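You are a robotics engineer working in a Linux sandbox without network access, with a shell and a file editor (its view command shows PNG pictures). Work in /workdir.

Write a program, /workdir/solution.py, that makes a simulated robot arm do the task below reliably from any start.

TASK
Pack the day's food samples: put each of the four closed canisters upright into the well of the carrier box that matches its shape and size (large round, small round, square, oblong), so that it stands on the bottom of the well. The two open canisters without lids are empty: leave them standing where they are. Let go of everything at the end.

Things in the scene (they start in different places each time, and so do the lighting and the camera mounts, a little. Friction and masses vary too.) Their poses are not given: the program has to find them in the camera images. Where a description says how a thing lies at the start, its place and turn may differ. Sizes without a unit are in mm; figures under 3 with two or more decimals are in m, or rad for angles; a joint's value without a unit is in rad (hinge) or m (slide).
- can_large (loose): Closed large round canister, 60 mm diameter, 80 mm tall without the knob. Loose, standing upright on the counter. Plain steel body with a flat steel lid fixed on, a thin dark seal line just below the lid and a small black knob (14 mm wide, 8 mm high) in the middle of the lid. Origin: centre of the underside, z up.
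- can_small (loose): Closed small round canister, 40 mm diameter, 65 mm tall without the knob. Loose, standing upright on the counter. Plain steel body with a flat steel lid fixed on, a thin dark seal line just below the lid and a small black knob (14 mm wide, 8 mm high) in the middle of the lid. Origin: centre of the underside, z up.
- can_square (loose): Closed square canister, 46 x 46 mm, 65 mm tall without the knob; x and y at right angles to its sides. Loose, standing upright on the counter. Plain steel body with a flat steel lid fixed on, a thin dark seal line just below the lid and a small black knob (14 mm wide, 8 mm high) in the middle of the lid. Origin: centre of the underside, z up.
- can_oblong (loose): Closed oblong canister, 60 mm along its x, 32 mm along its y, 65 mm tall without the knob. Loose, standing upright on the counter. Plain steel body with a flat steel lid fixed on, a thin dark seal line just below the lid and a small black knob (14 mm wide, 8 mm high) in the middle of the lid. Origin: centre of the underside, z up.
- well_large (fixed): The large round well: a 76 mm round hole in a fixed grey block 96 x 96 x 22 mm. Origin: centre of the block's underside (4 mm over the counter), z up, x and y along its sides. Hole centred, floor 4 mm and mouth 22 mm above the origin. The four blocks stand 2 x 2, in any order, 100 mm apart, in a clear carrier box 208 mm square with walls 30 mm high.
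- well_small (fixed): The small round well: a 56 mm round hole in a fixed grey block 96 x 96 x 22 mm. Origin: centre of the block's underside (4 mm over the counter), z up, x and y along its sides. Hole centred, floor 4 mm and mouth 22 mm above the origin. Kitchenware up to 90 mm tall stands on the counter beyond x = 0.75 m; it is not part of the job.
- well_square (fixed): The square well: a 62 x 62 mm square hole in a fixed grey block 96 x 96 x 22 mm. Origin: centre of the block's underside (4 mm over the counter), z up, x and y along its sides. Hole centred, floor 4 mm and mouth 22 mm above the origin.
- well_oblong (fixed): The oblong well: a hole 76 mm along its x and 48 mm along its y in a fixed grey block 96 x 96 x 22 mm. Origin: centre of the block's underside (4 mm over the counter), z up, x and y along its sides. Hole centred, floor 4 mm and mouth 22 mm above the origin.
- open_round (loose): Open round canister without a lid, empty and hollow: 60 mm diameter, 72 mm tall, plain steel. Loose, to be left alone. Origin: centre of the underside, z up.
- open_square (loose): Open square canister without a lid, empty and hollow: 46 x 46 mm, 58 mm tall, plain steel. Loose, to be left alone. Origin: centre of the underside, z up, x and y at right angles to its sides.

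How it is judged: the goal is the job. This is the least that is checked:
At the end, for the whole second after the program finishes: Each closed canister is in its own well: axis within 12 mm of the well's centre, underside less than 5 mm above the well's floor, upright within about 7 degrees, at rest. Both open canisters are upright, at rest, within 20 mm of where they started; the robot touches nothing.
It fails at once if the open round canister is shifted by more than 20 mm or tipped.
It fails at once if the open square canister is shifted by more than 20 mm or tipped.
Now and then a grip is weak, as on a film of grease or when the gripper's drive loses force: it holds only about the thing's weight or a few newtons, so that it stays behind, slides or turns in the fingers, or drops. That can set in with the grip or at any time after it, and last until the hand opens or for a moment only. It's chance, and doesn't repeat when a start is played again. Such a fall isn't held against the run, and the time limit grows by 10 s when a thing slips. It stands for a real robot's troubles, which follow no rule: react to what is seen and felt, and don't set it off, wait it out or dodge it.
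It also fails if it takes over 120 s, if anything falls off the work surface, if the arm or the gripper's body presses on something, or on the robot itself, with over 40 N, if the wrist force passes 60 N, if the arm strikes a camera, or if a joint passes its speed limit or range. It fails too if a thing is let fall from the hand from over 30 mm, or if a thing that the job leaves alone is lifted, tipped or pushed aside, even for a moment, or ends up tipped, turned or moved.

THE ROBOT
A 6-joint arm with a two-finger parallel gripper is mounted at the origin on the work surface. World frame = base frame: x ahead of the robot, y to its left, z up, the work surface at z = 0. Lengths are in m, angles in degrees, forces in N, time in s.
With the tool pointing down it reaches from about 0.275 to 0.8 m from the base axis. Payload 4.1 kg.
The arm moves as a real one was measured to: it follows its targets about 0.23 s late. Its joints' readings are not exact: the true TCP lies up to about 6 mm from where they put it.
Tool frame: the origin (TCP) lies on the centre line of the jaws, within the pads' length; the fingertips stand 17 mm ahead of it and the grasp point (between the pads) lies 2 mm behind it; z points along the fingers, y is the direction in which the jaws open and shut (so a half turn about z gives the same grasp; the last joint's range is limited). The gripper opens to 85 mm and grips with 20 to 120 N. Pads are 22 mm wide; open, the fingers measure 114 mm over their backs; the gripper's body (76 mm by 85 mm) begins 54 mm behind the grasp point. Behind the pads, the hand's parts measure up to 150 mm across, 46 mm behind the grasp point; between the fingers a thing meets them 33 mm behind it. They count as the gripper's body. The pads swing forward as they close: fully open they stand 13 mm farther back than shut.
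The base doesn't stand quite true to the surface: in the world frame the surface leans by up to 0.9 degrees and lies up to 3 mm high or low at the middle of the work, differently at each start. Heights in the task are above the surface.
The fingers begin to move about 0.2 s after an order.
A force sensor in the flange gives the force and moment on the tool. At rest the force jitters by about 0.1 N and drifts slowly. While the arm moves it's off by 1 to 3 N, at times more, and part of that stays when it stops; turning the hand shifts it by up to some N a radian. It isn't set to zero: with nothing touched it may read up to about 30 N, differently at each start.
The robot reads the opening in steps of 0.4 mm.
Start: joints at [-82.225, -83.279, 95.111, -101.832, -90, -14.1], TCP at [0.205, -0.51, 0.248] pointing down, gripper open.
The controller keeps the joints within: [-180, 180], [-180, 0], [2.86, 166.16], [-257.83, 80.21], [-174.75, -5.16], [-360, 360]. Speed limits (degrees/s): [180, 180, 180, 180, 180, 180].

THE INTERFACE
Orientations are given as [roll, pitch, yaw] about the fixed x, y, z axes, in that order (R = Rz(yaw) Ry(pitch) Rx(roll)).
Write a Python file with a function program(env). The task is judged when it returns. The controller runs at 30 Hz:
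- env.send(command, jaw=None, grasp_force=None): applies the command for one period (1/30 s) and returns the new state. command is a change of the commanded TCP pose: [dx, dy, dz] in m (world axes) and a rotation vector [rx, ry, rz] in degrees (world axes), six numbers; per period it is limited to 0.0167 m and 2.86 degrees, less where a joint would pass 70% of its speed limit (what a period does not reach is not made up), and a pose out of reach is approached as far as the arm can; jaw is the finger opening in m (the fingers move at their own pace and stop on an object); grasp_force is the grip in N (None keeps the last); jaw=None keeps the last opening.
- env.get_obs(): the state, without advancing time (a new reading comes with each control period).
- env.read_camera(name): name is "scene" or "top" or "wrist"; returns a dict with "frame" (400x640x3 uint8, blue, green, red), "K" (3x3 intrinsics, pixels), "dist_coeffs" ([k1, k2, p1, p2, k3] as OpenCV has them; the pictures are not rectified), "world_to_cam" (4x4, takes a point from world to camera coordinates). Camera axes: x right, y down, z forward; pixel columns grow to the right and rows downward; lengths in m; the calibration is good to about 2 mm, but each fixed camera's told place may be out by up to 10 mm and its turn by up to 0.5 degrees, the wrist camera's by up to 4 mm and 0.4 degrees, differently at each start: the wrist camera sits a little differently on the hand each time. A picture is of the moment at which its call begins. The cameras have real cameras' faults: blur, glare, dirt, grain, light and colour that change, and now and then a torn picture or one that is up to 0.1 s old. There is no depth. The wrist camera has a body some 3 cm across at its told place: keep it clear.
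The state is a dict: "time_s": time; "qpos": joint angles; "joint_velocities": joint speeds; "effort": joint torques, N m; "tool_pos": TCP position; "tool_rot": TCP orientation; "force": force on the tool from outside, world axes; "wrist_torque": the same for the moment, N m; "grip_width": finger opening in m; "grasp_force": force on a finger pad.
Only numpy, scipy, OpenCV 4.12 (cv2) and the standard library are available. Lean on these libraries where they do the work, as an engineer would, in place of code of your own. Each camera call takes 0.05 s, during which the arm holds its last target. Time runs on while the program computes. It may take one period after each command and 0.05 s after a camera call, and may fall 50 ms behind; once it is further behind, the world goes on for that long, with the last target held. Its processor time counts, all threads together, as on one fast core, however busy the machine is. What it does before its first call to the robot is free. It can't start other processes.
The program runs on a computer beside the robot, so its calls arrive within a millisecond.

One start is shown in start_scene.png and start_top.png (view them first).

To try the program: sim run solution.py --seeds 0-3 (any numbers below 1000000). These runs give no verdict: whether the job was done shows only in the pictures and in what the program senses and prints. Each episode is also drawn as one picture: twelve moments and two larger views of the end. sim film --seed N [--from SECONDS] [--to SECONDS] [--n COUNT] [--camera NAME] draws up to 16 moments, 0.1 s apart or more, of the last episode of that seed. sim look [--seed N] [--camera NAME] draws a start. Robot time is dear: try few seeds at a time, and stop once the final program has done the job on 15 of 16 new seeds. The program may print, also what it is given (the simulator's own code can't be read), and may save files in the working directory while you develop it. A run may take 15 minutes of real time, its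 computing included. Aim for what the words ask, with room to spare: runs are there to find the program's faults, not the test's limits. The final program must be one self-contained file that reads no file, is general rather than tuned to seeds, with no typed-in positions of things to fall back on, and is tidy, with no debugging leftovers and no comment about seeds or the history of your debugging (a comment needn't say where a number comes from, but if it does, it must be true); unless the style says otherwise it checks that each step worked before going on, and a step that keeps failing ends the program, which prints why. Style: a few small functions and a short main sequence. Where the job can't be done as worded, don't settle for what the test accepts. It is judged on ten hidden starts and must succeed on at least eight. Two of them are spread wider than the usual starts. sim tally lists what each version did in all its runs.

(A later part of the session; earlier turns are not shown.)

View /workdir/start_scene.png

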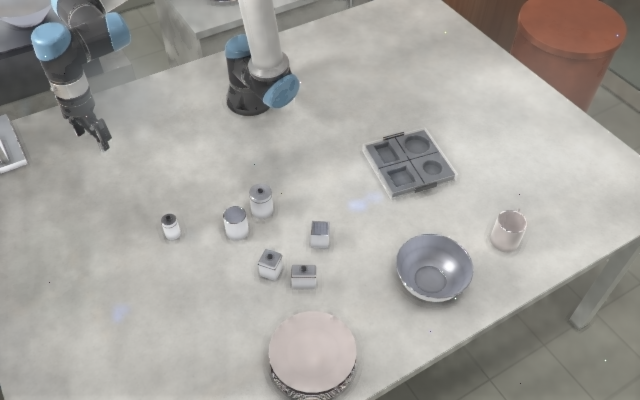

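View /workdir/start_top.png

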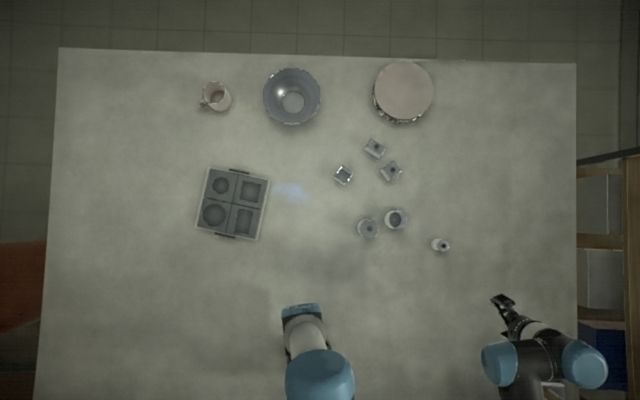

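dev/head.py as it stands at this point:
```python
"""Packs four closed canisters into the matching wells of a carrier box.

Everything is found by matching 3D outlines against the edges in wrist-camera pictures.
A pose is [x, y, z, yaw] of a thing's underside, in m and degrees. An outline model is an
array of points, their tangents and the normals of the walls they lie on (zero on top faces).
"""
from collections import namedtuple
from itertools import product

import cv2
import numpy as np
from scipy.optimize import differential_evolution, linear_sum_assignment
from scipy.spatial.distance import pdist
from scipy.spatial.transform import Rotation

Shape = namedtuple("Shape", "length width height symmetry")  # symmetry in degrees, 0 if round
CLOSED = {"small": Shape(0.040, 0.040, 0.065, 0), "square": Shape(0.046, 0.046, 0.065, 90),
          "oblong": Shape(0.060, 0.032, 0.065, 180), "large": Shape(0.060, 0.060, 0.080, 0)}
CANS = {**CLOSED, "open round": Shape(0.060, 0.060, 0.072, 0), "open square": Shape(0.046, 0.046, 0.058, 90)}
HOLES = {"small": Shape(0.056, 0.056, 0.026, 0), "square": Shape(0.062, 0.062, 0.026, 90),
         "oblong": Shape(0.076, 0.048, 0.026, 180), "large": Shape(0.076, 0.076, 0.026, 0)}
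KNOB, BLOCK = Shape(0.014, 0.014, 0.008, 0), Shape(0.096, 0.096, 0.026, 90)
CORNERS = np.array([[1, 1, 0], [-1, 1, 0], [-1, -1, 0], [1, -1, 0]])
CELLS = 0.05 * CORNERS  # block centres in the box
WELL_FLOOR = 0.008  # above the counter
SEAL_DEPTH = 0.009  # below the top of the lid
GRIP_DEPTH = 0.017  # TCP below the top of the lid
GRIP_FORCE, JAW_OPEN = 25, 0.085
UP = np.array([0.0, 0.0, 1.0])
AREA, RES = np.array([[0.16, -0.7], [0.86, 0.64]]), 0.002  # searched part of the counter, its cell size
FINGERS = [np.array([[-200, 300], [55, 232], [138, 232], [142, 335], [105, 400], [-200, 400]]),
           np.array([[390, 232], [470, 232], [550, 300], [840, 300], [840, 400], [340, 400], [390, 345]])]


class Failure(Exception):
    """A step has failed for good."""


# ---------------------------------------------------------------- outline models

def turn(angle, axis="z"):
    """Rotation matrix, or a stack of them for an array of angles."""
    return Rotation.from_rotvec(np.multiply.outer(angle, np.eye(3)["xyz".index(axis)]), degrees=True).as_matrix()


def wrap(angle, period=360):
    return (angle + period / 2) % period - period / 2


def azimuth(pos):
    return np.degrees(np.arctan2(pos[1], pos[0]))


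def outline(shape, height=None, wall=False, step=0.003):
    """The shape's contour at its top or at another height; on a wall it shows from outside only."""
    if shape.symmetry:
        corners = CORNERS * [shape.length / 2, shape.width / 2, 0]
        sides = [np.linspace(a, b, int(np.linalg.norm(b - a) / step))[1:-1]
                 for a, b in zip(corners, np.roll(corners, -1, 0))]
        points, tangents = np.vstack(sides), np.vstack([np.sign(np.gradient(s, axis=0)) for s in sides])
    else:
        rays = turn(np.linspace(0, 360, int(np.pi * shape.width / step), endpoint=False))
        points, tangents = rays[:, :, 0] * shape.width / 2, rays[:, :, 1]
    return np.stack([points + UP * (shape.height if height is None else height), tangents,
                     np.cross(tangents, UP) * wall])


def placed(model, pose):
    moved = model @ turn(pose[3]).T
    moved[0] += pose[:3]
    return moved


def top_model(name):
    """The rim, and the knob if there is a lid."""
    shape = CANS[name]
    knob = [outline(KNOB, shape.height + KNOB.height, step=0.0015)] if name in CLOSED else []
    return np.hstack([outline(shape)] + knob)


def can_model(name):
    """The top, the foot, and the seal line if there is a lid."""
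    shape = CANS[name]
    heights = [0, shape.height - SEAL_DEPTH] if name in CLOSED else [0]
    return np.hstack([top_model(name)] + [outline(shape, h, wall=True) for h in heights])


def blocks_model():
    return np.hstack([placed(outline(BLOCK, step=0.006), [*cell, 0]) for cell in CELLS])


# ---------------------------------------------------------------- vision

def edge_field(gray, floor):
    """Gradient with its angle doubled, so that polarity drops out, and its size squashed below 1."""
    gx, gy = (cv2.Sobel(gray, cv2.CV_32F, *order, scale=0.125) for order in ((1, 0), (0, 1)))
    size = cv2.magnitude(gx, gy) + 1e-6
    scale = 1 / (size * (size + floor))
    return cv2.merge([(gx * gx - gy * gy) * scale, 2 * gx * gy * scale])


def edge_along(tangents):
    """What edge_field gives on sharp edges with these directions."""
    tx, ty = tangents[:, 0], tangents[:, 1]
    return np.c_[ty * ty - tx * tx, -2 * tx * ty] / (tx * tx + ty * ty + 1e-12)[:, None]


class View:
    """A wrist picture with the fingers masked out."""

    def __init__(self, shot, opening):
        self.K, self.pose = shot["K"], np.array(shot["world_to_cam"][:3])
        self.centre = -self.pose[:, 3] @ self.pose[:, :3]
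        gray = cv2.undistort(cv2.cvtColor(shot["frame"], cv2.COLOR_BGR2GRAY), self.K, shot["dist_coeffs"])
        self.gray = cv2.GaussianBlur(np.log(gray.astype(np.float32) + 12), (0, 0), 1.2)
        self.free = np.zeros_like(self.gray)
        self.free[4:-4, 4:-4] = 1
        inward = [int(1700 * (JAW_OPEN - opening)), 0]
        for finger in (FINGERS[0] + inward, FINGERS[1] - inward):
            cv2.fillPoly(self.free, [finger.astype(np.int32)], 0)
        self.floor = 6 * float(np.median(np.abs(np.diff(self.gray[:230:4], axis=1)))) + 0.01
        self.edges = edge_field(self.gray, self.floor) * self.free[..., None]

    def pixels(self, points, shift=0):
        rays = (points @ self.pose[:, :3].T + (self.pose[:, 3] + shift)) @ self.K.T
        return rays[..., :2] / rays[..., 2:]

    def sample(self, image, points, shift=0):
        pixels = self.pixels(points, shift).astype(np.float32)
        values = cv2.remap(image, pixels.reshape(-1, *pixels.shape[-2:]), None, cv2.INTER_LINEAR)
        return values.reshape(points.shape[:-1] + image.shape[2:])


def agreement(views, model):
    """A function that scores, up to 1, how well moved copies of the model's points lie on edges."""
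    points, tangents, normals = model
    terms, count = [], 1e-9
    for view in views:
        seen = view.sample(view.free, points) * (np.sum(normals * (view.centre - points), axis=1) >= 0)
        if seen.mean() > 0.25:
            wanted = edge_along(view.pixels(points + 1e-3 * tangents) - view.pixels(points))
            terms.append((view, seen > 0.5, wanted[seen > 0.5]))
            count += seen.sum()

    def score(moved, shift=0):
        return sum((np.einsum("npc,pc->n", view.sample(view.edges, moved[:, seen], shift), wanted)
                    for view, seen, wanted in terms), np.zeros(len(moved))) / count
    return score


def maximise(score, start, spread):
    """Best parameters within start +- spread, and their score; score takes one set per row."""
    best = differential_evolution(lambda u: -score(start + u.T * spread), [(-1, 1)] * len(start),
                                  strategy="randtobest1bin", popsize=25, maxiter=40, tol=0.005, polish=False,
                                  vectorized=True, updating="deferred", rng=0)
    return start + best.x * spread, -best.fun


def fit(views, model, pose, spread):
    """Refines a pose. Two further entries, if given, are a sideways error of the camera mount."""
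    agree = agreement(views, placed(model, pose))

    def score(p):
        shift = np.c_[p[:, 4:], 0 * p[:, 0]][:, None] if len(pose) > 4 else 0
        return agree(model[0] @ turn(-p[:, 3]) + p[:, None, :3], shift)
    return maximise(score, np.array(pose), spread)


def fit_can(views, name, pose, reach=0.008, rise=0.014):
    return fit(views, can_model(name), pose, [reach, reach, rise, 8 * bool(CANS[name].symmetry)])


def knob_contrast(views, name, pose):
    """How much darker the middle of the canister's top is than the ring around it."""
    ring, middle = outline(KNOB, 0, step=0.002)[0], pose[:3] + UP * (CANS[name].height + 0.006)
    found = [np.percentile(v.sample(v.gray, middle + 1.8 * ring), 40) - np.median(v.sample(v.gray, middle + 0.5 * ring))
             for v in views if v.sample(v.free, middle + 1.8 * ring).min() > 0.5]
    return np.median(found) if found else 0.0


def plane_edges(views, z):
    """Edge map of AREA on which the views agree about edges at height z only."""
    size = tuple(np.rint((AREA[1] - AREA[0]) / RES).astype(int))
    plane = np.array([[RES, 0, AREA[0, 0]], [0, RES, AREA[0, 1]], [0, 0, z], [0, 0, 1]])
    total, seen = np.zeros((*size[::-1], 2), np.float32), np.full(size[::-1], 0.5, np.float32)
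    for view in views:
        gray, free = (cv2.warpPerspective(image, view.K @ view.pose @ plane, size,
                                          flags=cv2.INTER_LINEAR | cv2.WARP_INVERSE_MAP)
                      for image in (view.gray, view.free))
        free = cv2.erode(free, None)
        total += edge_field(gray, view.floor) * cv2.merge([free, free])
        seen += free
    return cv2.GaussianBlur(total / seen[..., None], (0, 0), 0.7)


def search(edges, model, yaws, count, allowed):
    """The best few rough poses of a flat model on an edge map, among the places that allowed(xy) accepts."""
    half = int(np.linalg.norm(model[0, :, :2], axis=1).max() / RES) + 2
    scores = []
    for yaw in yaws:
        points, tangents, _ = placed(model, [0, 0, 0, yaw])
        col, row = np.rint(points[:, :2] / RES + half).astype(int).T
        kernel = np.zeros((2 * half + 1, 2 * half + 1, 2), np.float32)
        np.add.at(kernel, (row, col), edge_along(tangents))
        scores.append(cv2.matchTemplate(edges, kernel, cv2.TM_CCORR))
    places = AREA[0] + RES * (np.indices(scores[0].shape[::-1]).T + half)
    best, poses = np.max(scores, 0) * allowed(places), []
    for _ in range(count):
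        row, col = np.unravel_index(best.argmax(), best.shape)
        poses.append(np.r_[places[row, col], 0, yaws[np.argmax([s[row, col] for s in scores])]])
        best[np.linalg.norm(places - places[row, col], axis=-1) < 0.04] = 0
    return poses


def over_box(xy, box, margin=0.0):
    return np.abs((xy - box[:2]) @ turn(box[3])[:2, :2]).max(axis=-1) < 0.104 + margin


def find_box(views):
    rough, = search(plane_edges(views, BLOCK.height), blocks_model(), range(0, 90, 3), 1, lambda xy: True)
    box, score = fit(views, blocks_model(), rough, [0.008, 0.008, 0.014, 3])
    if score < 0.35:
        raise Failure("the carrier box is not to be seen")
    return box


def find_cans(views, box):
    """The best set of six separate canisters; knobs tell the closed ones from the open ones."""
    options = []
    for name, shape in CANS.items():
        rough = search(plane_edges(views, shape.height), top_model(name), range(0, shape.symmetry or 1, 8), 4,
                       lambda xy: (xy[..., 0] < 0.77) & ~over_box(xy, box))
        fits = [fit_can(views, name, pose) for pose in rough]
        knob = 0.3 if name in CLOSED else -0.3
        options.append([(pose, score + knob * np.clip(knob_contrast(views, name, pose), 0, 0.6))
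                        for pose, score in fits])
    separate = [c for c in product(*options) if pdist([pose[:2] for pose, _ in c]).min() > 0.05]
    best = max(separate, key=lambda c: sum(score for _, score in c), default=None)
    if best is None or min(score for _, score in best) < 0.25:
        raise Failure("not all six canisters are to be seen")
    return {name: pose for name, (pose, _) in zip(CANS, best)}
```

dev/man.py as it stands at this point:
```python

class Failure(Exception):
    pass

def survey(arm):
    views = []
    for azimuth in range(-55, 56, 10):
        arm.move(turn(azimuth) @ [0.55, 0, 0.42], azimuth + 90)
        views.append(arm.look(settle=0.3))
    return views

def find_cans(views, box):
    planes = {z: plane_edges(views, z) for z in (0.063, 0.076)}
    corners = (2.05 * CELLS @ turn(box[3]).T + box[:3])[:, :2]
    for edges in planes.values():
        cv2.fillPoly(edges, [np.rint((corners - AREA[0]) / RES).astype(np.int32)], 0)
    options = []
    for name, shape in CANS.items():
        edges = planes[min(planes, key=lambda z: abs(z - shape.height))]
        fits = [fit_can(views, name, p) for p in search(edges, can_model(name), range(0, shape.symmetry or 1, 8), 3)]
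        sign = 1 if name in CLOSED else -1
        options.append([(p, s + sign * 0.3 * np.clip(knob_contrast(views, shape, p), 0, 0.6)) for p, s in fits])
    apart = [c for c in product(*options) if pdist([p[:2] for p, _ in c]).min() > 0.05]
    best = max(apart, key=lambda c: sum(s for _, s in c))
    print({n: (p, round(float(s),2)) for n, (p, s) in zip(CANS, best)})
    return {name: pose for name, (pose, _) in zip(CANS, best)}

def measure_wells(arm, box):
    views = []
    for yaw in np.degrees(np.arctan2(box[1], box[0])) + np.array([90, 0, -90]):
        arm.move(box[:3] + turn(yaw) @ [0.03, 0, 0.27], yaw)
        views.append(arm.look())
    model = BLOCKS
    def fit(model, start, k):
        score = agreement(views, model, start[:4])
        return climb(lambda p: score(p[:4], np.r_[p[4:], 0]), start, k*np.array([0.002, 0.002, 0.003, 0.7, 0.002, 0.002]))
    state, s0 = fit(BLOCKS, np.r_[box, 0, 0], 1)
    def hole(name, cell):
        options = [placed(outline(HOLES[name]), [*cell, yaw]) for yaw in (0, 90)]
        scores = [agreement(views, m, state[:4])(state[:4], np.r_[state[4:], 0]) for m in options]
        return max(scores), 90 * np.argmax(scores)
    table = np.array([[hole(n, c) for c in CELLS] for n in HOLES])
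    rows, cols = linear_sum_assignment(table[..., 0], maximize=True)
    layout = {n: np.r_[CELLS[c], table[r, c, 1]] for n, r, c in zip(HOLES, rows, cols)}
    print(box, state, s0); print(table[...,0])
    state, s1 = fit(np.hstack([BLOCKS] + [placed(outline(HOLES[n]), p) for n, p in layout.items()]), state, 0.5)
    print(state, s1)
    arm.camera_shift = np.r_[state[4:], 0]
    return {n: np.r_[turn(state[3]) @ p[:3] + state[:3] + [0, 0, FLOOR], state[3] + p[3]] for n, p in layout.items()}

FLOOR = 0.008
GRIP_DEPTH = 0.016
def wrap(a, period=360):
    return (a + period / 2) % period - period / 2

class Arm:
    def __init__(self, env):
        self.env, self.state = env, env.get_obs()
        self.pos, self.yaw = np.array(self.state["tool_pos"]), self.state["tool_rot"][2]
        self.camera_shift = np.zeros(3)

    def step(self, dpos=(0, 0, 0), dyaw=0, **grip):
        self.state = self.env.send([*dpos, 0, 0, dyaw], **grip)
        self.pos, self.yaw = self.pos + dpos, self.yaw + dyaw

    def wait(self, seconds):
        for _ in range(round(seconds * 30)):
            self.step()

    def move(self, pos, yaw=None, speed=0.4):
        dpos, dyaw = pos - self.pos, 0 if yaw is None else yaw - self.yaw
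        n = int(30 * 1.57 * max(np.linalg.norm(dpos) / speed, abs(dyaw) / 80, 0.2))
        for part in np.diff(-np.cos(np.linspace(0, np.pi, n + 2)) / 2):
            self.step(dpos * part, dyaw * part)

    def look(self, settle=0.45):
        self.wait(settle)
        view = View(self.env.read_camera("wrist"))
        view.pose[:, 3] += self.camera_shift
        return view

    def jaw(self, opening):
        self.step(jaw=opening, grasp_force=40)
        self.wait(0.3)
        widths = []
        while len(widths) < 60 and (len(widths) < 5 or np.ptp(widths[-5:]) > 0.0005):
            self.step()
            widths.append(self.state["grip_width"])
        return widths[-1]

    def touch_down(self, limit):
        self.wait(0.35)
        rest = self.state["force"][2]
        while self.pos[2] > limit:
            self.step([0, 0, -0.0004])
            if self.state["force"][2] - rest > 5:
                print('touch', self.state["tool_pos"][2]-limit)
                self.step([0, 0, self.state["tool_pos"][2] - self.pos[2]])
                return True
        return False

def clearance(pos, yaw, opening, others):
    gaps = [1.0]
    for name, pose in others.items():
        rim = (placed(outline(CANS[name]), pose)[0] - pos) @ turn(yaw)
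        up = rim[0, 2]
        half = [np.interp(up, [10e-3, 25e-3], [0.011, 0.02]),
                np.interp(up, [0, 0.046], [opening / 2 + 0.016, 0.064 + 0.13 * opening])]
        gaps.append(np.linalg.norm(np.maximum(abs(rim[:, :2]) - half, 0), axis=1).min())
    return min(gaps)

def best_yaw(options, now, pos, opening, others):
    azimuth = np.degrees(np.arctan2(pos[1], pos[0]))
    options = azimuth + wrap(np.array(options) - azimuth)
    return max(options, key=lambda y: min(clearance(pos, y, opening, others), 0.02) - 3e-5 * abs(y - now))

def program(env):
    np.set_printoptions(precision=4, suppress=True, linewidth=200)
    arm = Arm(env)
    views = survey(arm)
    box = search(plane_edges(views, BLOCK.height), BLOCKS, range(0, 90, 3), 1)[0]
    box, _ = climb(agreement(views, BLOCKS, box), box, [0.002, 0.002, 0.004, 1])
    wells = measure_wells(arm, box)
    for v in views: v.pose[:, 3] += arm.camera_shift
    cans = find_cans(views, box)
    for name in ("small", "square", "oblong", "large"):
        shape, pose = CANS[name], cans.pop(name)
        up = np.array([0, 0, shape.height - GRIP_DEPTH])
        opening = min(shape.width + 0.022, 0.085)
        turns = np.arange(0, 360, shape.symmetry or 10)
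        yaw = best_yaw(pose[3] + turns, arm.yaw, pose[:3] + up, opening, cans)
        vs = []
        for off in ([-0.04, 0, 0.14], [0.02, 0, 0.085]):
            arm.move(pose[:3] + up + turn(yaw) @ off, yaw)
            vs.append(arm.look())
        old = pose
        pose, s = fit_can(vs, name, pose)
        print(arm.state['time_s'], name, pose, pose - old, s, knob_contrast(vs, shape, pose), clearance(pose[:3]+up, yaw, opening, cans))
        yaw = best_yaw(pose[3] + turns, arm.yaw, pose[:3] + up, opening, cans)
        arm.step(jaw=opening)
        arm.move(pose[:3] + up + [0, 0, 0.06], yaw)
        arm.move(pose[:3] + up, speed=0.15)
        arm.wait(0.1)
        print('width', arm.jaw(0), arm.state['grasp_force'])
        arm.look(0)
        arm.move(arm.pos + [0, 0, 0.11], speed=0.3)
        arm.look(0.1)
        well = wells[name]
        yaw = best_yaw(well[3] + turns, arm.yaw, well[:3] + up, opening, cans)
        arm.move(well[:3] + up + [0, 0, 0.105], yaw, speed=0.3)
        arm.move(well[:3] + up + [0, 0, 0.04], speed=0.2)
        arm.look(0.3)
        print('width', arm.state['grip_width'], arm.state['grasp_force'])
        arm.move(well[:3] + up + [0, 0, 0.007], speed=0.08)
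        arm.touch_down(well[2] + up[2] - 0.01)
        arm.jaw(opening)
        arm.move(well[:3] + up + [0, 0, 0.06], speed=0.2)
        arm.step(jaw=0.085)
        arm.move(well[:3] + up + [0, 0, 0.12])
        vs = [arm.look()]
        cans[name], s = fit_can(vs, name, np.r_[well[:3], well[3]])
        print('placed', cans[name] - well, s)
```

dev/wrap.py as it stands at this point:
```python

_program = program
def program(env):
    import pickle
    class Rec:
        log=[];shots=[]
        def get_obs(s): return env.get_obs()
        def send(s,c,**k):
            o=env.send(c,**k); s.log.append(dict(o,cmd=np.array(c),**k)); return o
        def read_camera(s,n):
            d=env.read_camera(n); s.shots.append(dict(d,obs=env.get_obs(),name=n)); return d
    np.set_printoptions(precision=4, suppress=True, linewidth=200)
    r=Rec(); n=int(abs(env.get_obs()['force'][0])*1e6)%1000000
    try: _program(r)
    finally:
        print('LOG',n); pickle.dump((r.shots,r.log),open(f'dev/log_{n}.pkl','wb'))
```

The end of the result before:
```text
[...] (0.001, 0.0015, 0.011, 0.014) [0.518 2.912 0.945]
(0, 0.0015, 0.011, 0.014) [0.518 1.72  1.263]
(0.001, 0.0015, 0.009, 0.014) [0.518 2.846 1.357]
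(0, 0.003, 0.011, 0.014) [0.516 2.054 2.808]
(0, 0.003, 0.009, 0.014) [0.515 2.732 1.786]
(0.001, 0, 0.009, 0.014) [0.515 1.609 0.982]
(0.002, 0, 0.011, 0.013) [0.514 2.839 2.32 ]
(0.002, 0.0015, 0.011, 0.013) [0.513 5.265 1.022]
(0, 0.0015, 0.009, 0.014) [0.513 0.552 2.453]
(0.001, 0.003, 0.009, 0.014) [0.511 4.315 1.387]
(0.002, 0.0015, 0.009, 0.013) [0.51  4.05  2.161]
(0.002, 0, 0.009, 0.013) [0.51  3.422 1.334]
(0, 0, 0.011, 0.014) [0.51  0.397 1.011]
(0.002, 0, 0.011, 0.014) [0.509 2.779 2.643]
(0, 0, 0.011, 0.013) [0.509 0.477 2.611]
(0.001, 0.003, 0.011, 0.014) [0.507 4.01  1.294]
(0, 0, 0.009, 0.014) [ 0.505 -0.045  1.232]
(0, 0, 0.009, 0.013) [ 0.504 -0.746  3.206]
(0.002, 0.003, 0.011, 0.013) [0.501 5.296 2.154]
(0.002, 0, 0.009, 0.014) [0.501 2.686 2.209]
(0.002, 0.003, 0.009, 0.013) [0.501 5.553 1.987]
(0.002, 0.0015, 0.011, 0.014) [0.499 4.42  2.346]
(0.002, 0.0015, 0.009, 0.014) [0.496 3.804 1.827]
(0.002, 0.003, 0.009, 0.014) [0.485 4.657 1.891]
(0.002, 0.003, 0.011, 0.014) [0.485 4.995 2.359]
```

```bash
cd /workdir/dev; python3 - <<'E'
s=open('head.py').read()
s=s.replace("SEAL_DEPTH = 0.009","SEAL_DEPTH = 0.0105")
s=s.replace('''    """The rim, and the knob if there is a lid."""
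    shape = CANS[name]
    knob = [outline(KNOB, shape.height + KNOB.height, step=0.0015)] if name in CLOSED else []
    return np.hstack([outline(shape)] + knob)''','''    """The rim, and the knob if there is a lid. Rounded edges make both look 1 mm smaller or lower."""
    shape = CANS[name]
    rim = outline(shape._replace(length=shape.length - 0.001, width=shape.width - 0.001))
    knob = outline(KNOB, shape.height + KNOB.height - 0.001, step=0.0015)
    return np.hstack([rim, knob]) if name in CLOSED else rim''')
s=s.replace("self.floor = 6 * float(np.median(np.abs(np.diff(self.gray[:230:4], axis=1)))) + 0.01","self.floor = 9 * float(np.median(np.abs(np.diff(self.gray[:230:4], axis=1)))) + 0.02")
s=s.replace('''class Failure(Exception):
    """A step has failed for good."""
''','''class Failure(Exception):
    """A step has failed for good."""


class Mishap(Exception):
    """A step has gone wrong, but the canister can be looked for and tried again."""
''')
s=s.replace("if score < 0.35:","if score < 0.3:").replace("< 0.25:\n        raise","< 0.2:\n        raise")
s=s.replace("separate = [c for c in product(*options) if pdist([pose[:2] for pose, _ in c]).min() > 0.05]","separate = [c for c in product(*options) if pdist([pose[:2] for pose, _ in c]).min() > 0.055]")
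open('head.py','w').write(s)
E
cat > tail.py <<'E'


def level(cans, box):
    """Puts the canisters on one nearly level plane, which is surer than their single heights."""
    poses = np.array([box, *cans.values()])
    rows = np.c_[poses[:, :2] - poses[:, :2].mean(axis=0), np.ones(len(poses))]
    plane = least_squares(lambda c: np.r_[rows @ c - poses[:, 2], 0.1 * c[:2]], np.zeros(3),
                          loss="soft_l1", f_scale=0.002).x
    for pose, z in zip(cans.values(), rows[1:] @ plane):
        pose[2] = z


# ---------------------------------------------------------------- the arm

class Arm:
    """Keeps the commanded position and yaw of the downward-pointing hand."""

    def __init__(self, env):
        self.env, self.state = env, env.get_obs()
        self.pos, self.yaw = np.array(self.state["tool_pos"]), self.state["tool_rot"][2]
        self.camera_shift = np.zeros(3)
        self.held_width = None  # while set, every period checks that the canister is still there
        self.last_held = self.pos

    def step(self, dpos=(0, 0, 0), dyaw=0, jaw=None):
        self.state = self.env.send([*dpos, 0, 0, dyaw], jaw=jaw, grasp_force=GRIP_FORCE)
        self.pos, self.yaw = self.pos + dpos, self.yaw + dyaw
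        if self.held_width and self.state["grip_width"] > self.held_width - 0.003:
            self.last_held = np.array(self.state["tool_pos"])
        elif self.held_width and self.state["grip_width"] < KNOB.width / 2:
            self.held_width = None
            raise Mishap("it slipped out of the fingers")

    def wait(self, seconds):
        for _ in range(round(seconds * RATE)):
            self.step()

    def move(self, pos, yaw=None, speed=0.4, via=None):
        """Goes smoothly along a line, or along a curve bent towards via."""
        via = (self.pos + pos) / 2 if via is None else via
        dyaw = 0 if yaw is None else yaw - self.yaw
        length = np.linalg.norm(via - self.pos) + np.linalg.norm(pos - via)
        periods = int(RATE * np.pi / 2 * max(length / speed, abs(dyaw) / 80, 0.2)) + 1
        progress = (1 - np.cos(np.linspace(0, np.pi, periods + 1))) / 2
        for dpos, part in zip(np.diff(curve(self.pos, via, pos, progress), axis=0), np.diff(progress)):
            self.step(dpos, dyaw * part)

    def settle(self, seconds=0.45):
        """Lets the arm catch up, and makes up for what the controller left out."""
        self.wait(seconds)
        if np.linalg.norm(self.state["tool_pos"] - self.pos) > 0.006:
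            self.wait(0.3)
            goal, yaw = self.pos, self.yaw
            self.pos, self.yaw = np.array(self.state["tool_pos"]), yaw + wrap(self.state["tool_rot"][2] - yaw)
            self.move(goal, yaw, speed=0.1)
            self.wait(seconds)

    def lower(self, z, speed, force):
        """Goes down to z, unless it meets this much force; says whether it did."""
        rest = self.state["force"][2]
        while self.pos[2] > z + 1e-6:
            self.step(-UP * min(speed / RATE, self.pos[2] - z))
            if self.state["force"][2] - rest > force:
                self.step(UP * (self.state["tool_pos"][2] - self.pos[2]))
                return True
        return False

    def jaw(self, opening):
        """Moves the fingers until they stop, and returns the opening."""
        self.step(jaw=opening)
        self.wait(0.3)
        widths = []
        while len(widths) < 5 or (np.ptp(widths[-5:]) > 0.0005 and len(widths) < 2 * RATE):
            self.step()
            widths.append(self.state["grip_width"])
        return widths[-1]

    def look(self, settle=0.4):
        self.settle(settle)
        shot = self.env.read_camera("wrist")
        shot["world_to_cam"][:3, 3] += self.camera_shift
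        return View(shot, self.state["grip_width"])

    def look_around(self, pos, yaw, offsets):
        views = []
        for offset in offsets:
            self.move(reachable(pos + turn(yaw) @ offset), yaw)
            views.append(self.look())
        return views


# ---------------------------------------------------------------- planning

def curve(start, via, end, progress):
    t = progress[:, None]
    return (1 - t) ** 2 * start + 2 * t * (1 - t) * via + t ** 2 * end


def reachable(pos):
    radius = np.hypot(*pos[:2])
    return np.r_[pos[:2] * np.clip(radius, *REACH) / radius, pos[2]]


def grip_point(name, pose):
    return pose[:3] + UP * (CANS[name].height - GRIP_DEPTH)


def jaw_opening(name):
    return min(CANS[name].width + 0.022, JAW_OPEN)


def clearance(name, pose, yaw, cans):
    """Gap between the other canisters and the open hand around a canister at this pose."""
    gaps, opening = [], jaw_opening(name)
    for other in cans.keys() - {name}:
        rim = (placed(outline(CANS[other]), cans[other])[0] - grip_point(name, pose)) @ turn(yaw)
        half = [np.interp(rim[0, 2], [0.01, 0.025], [0.011, 0.02]),
                np.interp(rim[0, 2], [0, 0.046], [opening / 2 + 0.016, 0.064 + 0.13 * opening])]
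        gaps.append(np.linalg.norm(np.maximum(np.abs(rim[:, :2]) - half, 0), axis=1).min())
    return min(gaps)


def hand_yaw(name, pose, cans, now):
    """Of the yaws that fit the shape, one that leaves room and needs little turning."""
    offsets = wrap(pose[3] + np.arange(0, 360, CANS[name].symmetry or 10) - azimuth(pose))
    return max(azimuth(pose) + offsets[np.abs(offsets) < 125],
               key=lambda yaw: min(clearance(name, pose, yaw, cans), 0.02) - 3e-5 * abs(yaw - now))


def next_can(todo, cans, wells):
    """One with room around it; far wells first, and the tall canister, which crowds the box, last."""
    def merit(name):
        room = clearance(name, cans[name], hand_yaw(name, cans[name], cans, 0), cans)
        far = np.linalg.norm(wells[name][:2] - np.mean([cans[n][:2] for n in todo], axis=0))
        return min(room, 0.012), name != "large", far
    return max(todo, key=merit)


def plan_carry(name, start, end, cans, box):
    """A bend that keeps the load off the canisters and the box where it can, and the height it needs."""
    radius = {n: np.hypot(s.length, s.width * bool(s.symmetry)) / 2 for n, s in CANS.items()}
    routes = []
    for bend in product(np.linspace(-0.32, 0.32, 17), repeat=2):
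        via = (start[:2] + end[:2]) / 2 + bend
        path = curve(start[:2], via, end[:2], np.linspace(0, 1, 40))
        reach, ends = np.linalg.norm(path, axis=1), path[[0, -1]]
        if (reach.min() < min(0.33, *reach[[0, -1]]) or reach.max() > max(0.74, *reach[[0, -1]])
                or path[:, 0].max() > max(0.68, *ends[:, 0])):
            continue
        gap = np.min([np.linalg.norm(path - cans[n][:2], axis=1) - radius[n] - radius[name]
                      for n in cans.keys() - {name}], axis=0)
        hazard = 1 + 20 * np.clip(1 - gap / 0.025, 0, 2) + 2 * over_box(path, box, radius[name])
        cost = np.linalg.norm(np.diff(path, axis=0), axis=1) @ hazard[1:]
        routes.append((cost, via, 0.065 if gap.min() > 0.012 else 0.125))
    return min(routes, key=lambda route: route[0], default=(0, (start[:2] + end[:2]) / 2, 0.125))[1:]


# ---------------------------------------------------------------- the steps

def survey(arm):
    """Overlapping pictures along an arc over the counter."""
    views = []
    for angle in range(-55, 56, 10):
        arm.move(turn(angle) @ [0.55, 0, 0.42], angle + 90)
        views.append(arm.look(0.33))
    return views


def measure_wells(arm, box):
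    """Poses of the well floors. Seeing the box from three sides also calibrates the camera mount."""
    views = [arm.look_around(box[:3], azimuth(box) + side, [[0.03, 0, 0.27]])[0] for side in (90, 0, -90)]
    found, _ = fit(views, blocks_model(), np.r_[box, 0, 0], [0.008, 0.008, 0.008, 2, 0.007, 0.007])

    def hole(name, cell):
        models = [placed(outline(HOLES[name]), [*cell, yaw]) for yaw in (0, 90)]
        scores = [agreement(views, m)(m[:1], np.r_[found[4:], 0])[0] for m in (placed(m, found) for m in models)]
        return max(scores), 90 * np.argmax(scores)
    table = np.array([[hole(name, cell) for cell in CELLS] for name in HOLES])
    rows, cols = linear_sum_assignment(table[..., 0], maximize=True)
    if table[rows, cols, 0].min() < 0.25:
        raise Failure("the wells cannot be told apart")
    layout = {name: np.r_[CELLS[col], table[row, col, 1]] for name, row, col in zip(HOLES, rows, cols)}
    model = np.hstack([blocks_model()] + [placed(outline(HOLES[name]), cell) for name, cell in layout.items()])
    found, _ = fit(views, model, found, [0.003, 0.003, 0.006, 1, 0.003, 0.003])
    arm.camera_shift = np.r_[found[4:], 0]
    return {name: found[:4] + np.r_[turn(found[3]) @ cell[:3] + UP * WELL_FLOOR, cell[3]]
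            for name, cell in layout.items()}


def pick(arm, name, cans):
    """Takes a close look at the canister and grips it."""
    arm.last_held = cans[name][:3]
    views = arm.look_around(grip_point(name, cans[name]), hand_yaw(name, cans[name], cans, arm.yaw),
                            [[-0.02, 0.05, 0.13], [-0.02, -0.08, 0.13], [0.015, 0, 0.09]])
    pose, score = fit_can(views, name, cans[name], rise=0.005)
    if score < 0.3 or knob_contrast(views, name, pose) < 0.15:
        raise Mishap("it is not where it was expected")
    cans[name], grip = pose, grip_point(name, pose)
    yaw = hand_yaw(name, pose, cans, arm.yaw)
    if clearance(name, pose, yaw, cans) < 0.002:
        raise Failure(f"there is no room for the fingers around the {name} canister")
    arm.step(jaw=jaw_opening(name))
    arm.move(grip + UP * 0.06, yaw)
    arm.settle(0.3)
    if arm.lower(grip[2], speed=0.07, force=10):
        raise Mishap("the hand met something on the way down")
    arm.wait(0.15)
    width = arm.jaw(0)
    if abs(width - CANS[name].width) > 0.005:
        raise Mishap(f"the fingers stopped at {1000 * width:.0f} mm")
    arm.held_width = width


def foot_in_hand(arm, name):
    """Where the held canister's foot is seen, from the TCP: it may have slid or swung in the fingers."""
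    view, axes = arm.look(0.3), turn(arm.yaw)
    tcp = np.array(arm.state["tool_pos"])
    model = placed(can_model(name), np.r_[-grip_point(name, np.zeros(4)), 0])
    agree = agreement([view], placed(model, np.r_[tcp, arm.yaw]))

    def moved(points, p):
        return (points @ turn(-p[:, 3], "y") + p[:, None, :3]) @ axes.T

    def score(p):
        return agree(tcp + moved(model[0], p)) - 0.003 * np.abs(p[:, 3]) - 2 * np.abs(p[:, [0, 2]]).sum(axis=1)
    best, _ = maximise(score, np.array([0, 0, -0.012, 0]), [0.008, 0.003, 0.018, 15])
    return moved(-grip_point(name, np.zeros(4)), best[None])[0, 0]


def carry(arm, name, cans, well, box):
    via, lift = plan_carry(name, arm.pos, well, cans, box)
    z = grip_point(name, box)[2] + lift
    arm.move(np.r_[arm.pos[:2], z], speed=0.25)
    arm.move(np.r_[well[:2], z], hand_yaw(name, well, cans, arm.yaw), speed=0.3, via=np.r_[via, z])
    arm.move(grip_point(name, well) + UP * 0.055, speed=0.25)


def place(arm, name, well):
    """Lowers the canister until it is felt on the floor of the well, and lets go."""
    foot = foot_in_hand(arm, name)
    goal = well[:3] - foot
    arm.move(goal + UP * 0.022, speed=0.12)
    arm.settle(0.25)
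    if not arm.lower(goal[2] + 0.007, speed=0.025, force=5):
        arm.lower(goal[2] - 0.007, speed=0.012, force=4)
    arm.held_width = None
    arm.jaw(jaw_opening(name))


def withdraw(arm, name, z):
    """Lets go and rises clear of everything."""
    if arm.state["grip_width"] > KNOB.width / 2 and arm.state["grasp_force"] > 1:
        arm.jaw(jaw_opening(name))
    arm.move(np.r_[arm.pos[:2], max(arm.pos[2], z - 0.06)], speed=0.25)
    arm.step(jaw=JAW_OPEN)
    arm.move(np.r_[arm.pos[:2], max(arm.pos[2], z)])


def seated(pose, well):
    return np.linalg.norm(pose[:2] - well[:2]) < 0.012 and abs(pose[2] - well[2]) < 0.008


def find_again(arm, name, cans, box):
    """Looks for an upright canister near where it was last had, on the counter or on the box."""
    near = np.r_[arm.last_held[:2], box[2]]
    views = arm.look_around(near, arm.yaw, [[0.08, 0.06, 0.3], [0.08, -0.08, 0.3], [-0.01, 0, 0.3]])

    def allowed(xy):
        taken = [np.linalg.norm(xy - cans[other][:2], axis=-1) < 0.035 for other in cans.keys() - {name}]
        return (np.linalg.norm(xy - near[:2], axis=-1) < 0.18) & ~np.any(taken, axis=0)
    fits = [fit_can(views, name, rough + np.r_[0, 0, z, 0])
            for z in box[2] + np.array([0, BLOCK.height])
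            for rough in search(plane_edges(views, z + CANS[name].height), top_model(name),
                                range(0, CANS[name].symmetry or 1, 8), 3, allowed)]
    fits = [(pose, score) for pose, score in fits if score > 0.33 and knob_contrast(views, name, pose) > 0.15]
    if not fits:
        raise Failure(f"the {name} canister is no longer to be seen standing upright")
    return max(fits, key=lambda found: found[1])[0]


def pack(arm, name, cans, well, box):
    """Moves one canister into its well and checks that it stands there."""
    for _ in range(ATTEMPTS):
        try:
            pick(arm, name, cans)
            carry(arm, name, cans, well, box)
            place(arm, name, well)
            withdraw(arm, name, box[2] + 0.18)
            cans[name], score = fit_can([arm.look()], name, well, reach=0.012, rise=0.012)
            if score < 0.35 or not seated(cans[name], well):
                raise Mishap("it is not seen on the floor of its well")
        except Mishap as why:
            print(f"{name} canister: {why}")
            withdraw(arm, name, box[2] + 0.18)
            cans[name] = find_again(arm, name, cans, box)
        if seated(cans[name], well):
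            return
    raise Failure(f"the {name} canister is not in its well after {ATTEMPTS} attempts")


def program(env):
    arm = Arm(env)
    try:
        views = survey(arm)
        box = find_box(views)
        wells = measure_wells(arm, box)
        for view in views:
            view.pose[:, 3] += arm.camera_shift
        cans = find_cans(views, box)
        level(cans, box)
        todo = list(CLOSED)
        while todo:
            name = next_can(todo, cans, wells)
            pack(arm, name, cans, wells[name], box)
            todo.remove(name)
        print("All four canisters stand in their wells.")
    except Failure as why:
        print(f"Stopped: {why}")
E
sed -i 's/import differential_evolution, linear/import differential_evolution, least_squares, linear/; s/^UP = .*/RATE, ATTEMPTS, REACH = 30, 4, (0.29, 0.78)\n&/' head.py
cat > wrap.py <<'E'

def _trace(n, show):
    f=globals()[n]
    def g(*a,**k):
        r=f(*a,**k); t=show(r,*a,**k)
        if t: print(f'{_T[0]:6.1f} {n}',t)
        return r
    globals()[n]=g
_T=[0]; _quiet=[0]
def _mm(p): return np.round(np.array(p)*([1e3,1e3,1e3,1,1e3,1e3][:len(p)]),1).tolist()
import sys as _s
_trace('fit_can',lambda r,v,n,p,**k: _s._getframe(2).f_code.co_name!='find_cans' and f'{_s._getframe(2).f_code.co_name} {n} {_mm(r[0])} d={_mm(r[0]-p)} s={r[1]:.2f} k={knob_contrast(v,n,r[0]):.2f}')
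_trace('find_cans',lambda r,v,b: '; '.join(f'{n} {_mm(p)} {fit_can(v,n,p,0,0)[1]:.2f} k{knob_contrast(v,n,p):.1f}' for n,p in r.items()))
_trace('measure_wells',lambda r,a,b: f'box {_mm(b)} well {_mm(r["small"])} shift {_mm(a.camera_shift)}')
_trace('foot_in_hand',lambda r,a,n: f'{_mm((r+grip_point(n,np.zeros(4)))@turn(a.yaw))} w={a.state["grip_width"]*1e3:.1f} f={a.state["grasp_force"]:.0f}')
_trace('plan_carry',lambda r,n,s,e,c,b: f'lift {r[1]} bend {np.round(r[0]-(s[:2]+e[:2])/2,2)}')
_low=Arm.lower
def _l(s,z,speed,force):
    r=_low(s,z,speed,force)
    if r or speed<.02: print(f'{_T[0]:6.1f} lower hit={r} above limit {1e3*(s.state["tool_pos"][2]-z):.1f} (speed {speed})')
    return r
Arm.lower=_l
_program = program
def program(env):
    import pickle
    class Rec:
        log=[];shots=[]
        def get_obs(s): return env.get_obs()
        def send(s,c,**k):
            o=env.send(c,**k); _T[0]=o['time_s']; s.log.append(dict(o,cmd=np.array(c),**k)); return o
        def read_camera(s,n):
            d=env.read_camera(n); s.shots.append(dict(d,obs=env.get_obs(),name=n)); return d
    r=Rec(); n=int(abs(env.get_obs()['force'][0])*1e6)%1000000
    try: _program(r)
    finally:
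        print('LOG',n); pickle.dump((r.shots,r.log),open(f'dev/log_{n}.pkl','wb'))
E
cat > go.sh <<'E'
#!/bin/bash
cd /workdir; cat dev/head.py dev/tail.py > solution.py; cat solution.py $2 dev/wrap.py > dev/v.py
sim run dev/v.py --seeds $1 > dev/out.txt; grep -v drawn dev/out.txt
awk '/^seed [0-9]+:/{s=$2+0} /LOG/{system("mv dev/log_"$2".pkl dev/R"s".pkl")}' dev/out.txt
E
chmod +x go.sh; ./go.sh 12-17
```

```text
seed 12: stopped at 17.31 s: the program stopped with an error, or used up its computing time (17.31 s, 0.39 s of it while the program computed)
  peaks (forces smoothed over 0.04 s; joint_speed as a share of its limit): {'wrist_N': 1.56, 'joint_speed': 0.41}
  printed:
    Traceback (most recent call last):
      File "/workdir/dev/v.py", line 599, in program
        try: _program(r)
             ~~~~~~~~^^^
      File "/workdir/dev/v.py", line 556, in program
        cans = find_cans(views, box)
      File "/workdir/dev/v.py", line 570, in g
        r=f(*a,**k); t=show(r,*a,**k)
                       ~~~~^^^^^^^^^^
      File "/workdir/dev/v.py", line 578, in <lambda>
        _trace('find_cans',lambda r,v,b: '; '.join(f'{n} {_mm(p)} {fit_can(v,n,p,0,0)[1]:.2f} k{knob_contrast(v,n,p):.1f}' for n,p in r.items()))
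                                         ~~~~~~~~~^^^^^^^^^^^^^^^^^^^^^^^^^^^^^^^^^^^^^^^^^^^^^^^^^^^^^^^^^^^^^^^^^^^^^^^^^^^^^^^^^^^^^^^^^^^^^^
      File "/workdir/dev/v.py", line 578, in <genexpr>
        _trace('find_cans',lambda r,v,b: '; '.join(f'{n} {_mm(p)} {fit_can(v,n,p,0,0)[1]:.2f} k{knob_contrast(v,n,p):.1f}' for n,p in r.items()))
                                                                   ~~~~~~~^^^^^^^^^^^
      File "/workdir/dev/v.py", line 570, in g
        r=f(*a,**k); t=show(r,*a,**k)
                       ~~~~^^^^^^^^^^
    TypeError: <lambda>() takes 4 positional arguments but 6 were given
      17.3 measure_wells box [475.0, 302.9, 7.8, 71.6] well [413.7, 268.1, 12.7, 71.8] shift [-0.2, -2.3, 0.0]
    LOG 769899
seed 13: stopped at 17.70 s: the program stopped with an error, or used up its computing time (17.7 s, 0.38 s of it while the program computed)
  peaks (forces smoothed over 0.04 s; joint_speed as a share of its limit): {'wrist_N': 1.56, 'joint_speed': 0.41}
  printed:
    Traceback (most recent call last):
      File "/workdir/dev/v.py", line 599, in program
        try: _program(r)
             ~~~~~~~~^^^
      File "/workdir/dev/v.py", line 556, in program
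        cans = find_cans(views, box)
      File "/workdir/dev/v.py", line 570, in g
        r=f(*a,**k); t=show(r,*a,**k)
                       ~~~~^^^^^^^^^^
      File "/workdir/dev/v.py", line 578, in <lambda>
        _trace('find_cans',lambda r,v,b: '; '.join(f'{n} {_mm(p)} {fit_can(v,n,p,0,0)[1]:.2f} k{knob_contrast(v,n,p):.1f}' for n,p in r.items()))
                                         ~~~~~~~~~^^^^^^^^^^^^^^^^^^^^^^^^^^^^^^^^^^^^^^^^^^^^^^^^^^^^^^^^^^^^^^^^^^^^^^^^^^^^^^^^^^^^^^^^^^^^^^
      File "/workdir/dev/v.py", line 578, in <genexpr>
        _trace('find_cans',lambda r,v,b: '; '.join(f'{n} {_mm(p)} {fit_can(v,n,p,0,0)[1]:.2f} k{knob_contrast(v,n,p):.1f}' for n,p in r.items()))
                                                                   ~~~~~~~^^^^^^^^^^^
      File "/workdir/dev/v.py", line 570, in g
        r=f(*a,**k); t=show(r,*a,**k)
                       ~~~~^^^^^^^^^^
    TypeError: <lambda>() takes 4 positional arguments but 6 were given
      17.6 measure_wells box [572.0, 255.5, 1.8, 76.1] well [628.5, 288.9, 14.4, 166.5] shift [3.6, -2.2, 0.0]
    LOG 761437
seed 14: stopped at 17.55 s: the program stopped with an error, or used up its computing time (17.55 s, 0.37 s of it while the program computed)
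  peaks (forces smoothed over 0.04 s; joint_speed as a share of its limit): {'wrist_N': 1.57, 'joint_speed': 0.41}
  printed:
    Traceback (most recent call last):
      File "/workdir/dev/v.py", line 599, in program
        try: _program(r)
             ~~~~~~~~^^^
      File "/workdir/dev/v.py", line 556, in program
        cans = find_cans(views, box)
      File "/workdir/dev/v.py", line 570, in g
        r=f(*a,**k); t=show(r,*a,**k)
                       ~~~~^^^^^^^^^^
      File "/workdir/dev/v.py", line 578, in <lambda>
        _trace('find_cans',lambda r,v,b: '; '.join(f'{n} {_mm(p)} {fit_can(v,n,p,0,0)[1]:.2f} k{knob_contrast(v,n,p):.1f}' for n,p in r.items()))
                                         ~~~~~~~~~^^^^^^^^^^^^^^^^^^^^^^^^^^^^^^^^^^^^^^^^^^^^^^^^^^^^^^^^^^^^^^^^^^^^^^^^^^^^^^^^^^^^^^^^^^^^^^
      File "/workdir/dev/v.py", line 578, in <genexpr>
        _trace('find_cans',lambda r,v,b: '; '.join(f'{n} {_mm(p)} {fit_can(v,n,p,0,0)[1]:.2f} k{knob_contrast(v,n,p):.1f}' for n,p in r.items()))
                                                                   ~~~~~~~^^^^^^^^^^^
      File "/workdir/dev/v.py", line 570, in g
        r=f(*a,**k); t=show(r,*a,**k)
                       ~~~~^^^^^^^^^^
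    TypeError: <lambda>() takes 4 positional arguments but 6 were given
      17.5 measure_wells box [534.6, 259.5, 3.3, 20.7] well [563.2, 322.6, 10.5, 110.8] shift [1.0, -0.0, 0.0]
    LOG 903704
seed 15: stopped at 17.40 s: the program stopped with an error, or used up its computing time (17.4 s, 0.32 s of it while the program computed)
  peaks (forces smoothed over 0.04 s; joint_speed as a share of its limit): {'wrist_N': 1.57, 'joint_speed': 0.41}
  printed:
    Traceback (most recent call last):
      File "/workdir/dev/v.py", line 599, in program
        try: _program(r)
             ~~~~~~~~^^^
      File "/workdir/dev/v.py", line 556, in program
        cans = find_cans(views, box)
      File "/workdir/dev/v.py", line 570, in g
        r=f(*a,**k); t=show(r,*a,**k)
                       ~~~~^^^^^^^^^^
      File "/workdir/dev/v.py", line 578, in <lambda>
        _trace('find_cans',lambda r,v,b: '; '.join(f'{n} {_mm(p)} {fit_can(v,n,p,0,0)[1]:.2f} k{knob_contrast(v,n,p):.1f}' for n,p in r.items()))
                                         ~~~~~~~~~^^^^^^^^^^^^^^^^^^^^^^^^^^^^^^^^^^^^^^^^^^^^^^^^^^^^^^^^^^^^^^^^^^^^^^^^^^^^^^^^^^^^^^^^^^^^^^
      File "/workdir/dev/v.py", line 578, in <genexpr>
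        _trace('find_cans',lambda r,v,b: '; '.join(f'{n} {_mm(p)} {fit_can(v,n,p,0,0)[1]:.2f} k{knob_contrast(v,n,p):.1f}' for n,p in r.items()))
                                                                   ~~~~~~~^^^^^^^^^^^
      File "/workdir/dev/v.py", line 570, in g
        r=f(*a,**k); t=show(r,*a,**k)
                       ~~~~^^^^^^^^^^
    TypeError: <lambda>() takes 4 positional arguments but 6 were given
      17.4 measure_wells box [538.4, 313.4, 14.0, 64.0] well [608.6, 337.0, 14.3, 64.1] shift [-3.5, 0.2, 0.0]
    LOG 199394
seed 16: stopped at 17.80 s: the program stopped with an error, or used up its computing time (17.8 s, 0.35 s of it while the program computed)
  peaks (forces smoothed over 0.04 s; joint_speed as a share of its limit): {'wrist_N': 1.56, 'joint_speed': 0.41}
  printed:
    Traceback (most recent call last):
      File "/workdir/dev/v.py", line 599, in program
        try: _program(r)
             ~~~~~~~~^^^
      File "/workdir/dev/v.py", line 556, in program
        cans = find_cans(views, box)
      File "/workdir/dev/v.py", line 570, in g
        r=f(*a,**k); t=show(r,*a,**k)
                       ~~~~^^^^^^^^^^
      File "/workdir/dev/v.py", line 578, in <lambda>
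        _trace('find_cans',lambda r,v,b: '; '.join(f'{n} {_mm(p)} {fit_can(v,n,p,0,0)[1]:.2f} k{knob_contrast(v,n,p):.1f}' for n,p in r.items()))
                                         ~~~~~~~~~^^^^^^^^^^^^^^^^^^^^^^^^^^^^^^^^^^^^^^^^^^^^^^^^^^^^^^^^^^^^^^^^^^^^^^^^^^^^^^^^^^^^^^^^^^^^^^
      File "/workdir/dev/v.py", line 578, in <genexpr>
        _trace('find_cans',lambda r,v,b: '; '.join(f'{n} {_mm(p)} {fit_can(v,n,p,0,0)[1]:.2f} k{knob_contrast(v,n,p):.1f}' for n,p in r.items()))
                                                                   ~~~~~~~^^^^^^^^^^^
      File "/workdir/dev/v.py", line 570, in g
        r=f(*a,**k); t=show(r,*a,**k)
                       ~~~~^^^^^^^^^^
    TypeError: <lambda>() takes 4 positional arguments but 6 were given
      17.8 measure_wells box [601.8, 226.5, 4.6, 81.1] well [543.3, 185.2, 14.1, 81.5] shift [0.5, 1.2, 0.0]
    LOG 554201
seed 17: stopped at 18.03 s: the program stopped with an error, or used up its computing time (18.03 s, 0.28 s of it while the program computed)
  peaks (forces smoothed over 0.04 s; joint_speed as a share of its limit): {'wrist_N': 1.57, 'joint_speed': 0.41}
  printed:
    Traceback (most recent call last):
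      File "/workdir/dev/v.py", line 599, in program
        try: _program(r)
             ~~~~~~~~^^^
      File "/workdir/dev/v.py", line 556, in program
        cans = find_cans(views, box)
      File "/workdir/dev/v.py", line 570, in g
        r=f(*a,**k); t=show(r,*a,**k)
                       ~~~~^^^^^^^^^^
      File "/workdir/dev/v.py", line 578, in <lambda>
        _trace('find_cans',lambda r,v,b: '; '.join(f'{n} {_mm(p)} {fit_can(v,n,p,0,0)[1]:.2f} k{knob_contrast(v,n,p):.1f}' for n,p in r.items()))
                                         ~~~~~~~~~^^^^^^^^^^^^^^^^^^^^^^^^^^^^^^^^^^^^^^^^^^^^^^^^^^^^^^^^^^^^^^^^^^^^^^^^^^^^^^^^^^^^^^^^^^^^^^
      File "/workdir/dev/v.py", line 578, in <genexpr>
        _trace('find_cans',lambda r,v,b: '; '.join(f'{n} {_mm(p)} {fit_can(v,n,p,0,0)[1]:.2f} k{knob_contrast(v,n,p):.1f}' for n,p in r.items()))
                                                                   ~~~~~~~^^^^^^^^^^^
      File "/workdir/dev/v.py", line 570, in g
        r=f(*a,**k); t=show(r,*a,**k)
                       ~~~~^^^^^^^^^^
    TypeError: <lambda>() takes 4 positional arguments but 6 were given
      18.0 measure_wells box [582.6, 87.1, 6.4, 82.3] well [525.3, 40.7, 18.7, 172.5] shift [1.0, -4.2, 0.0]
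    LOG 734924
6 run
```

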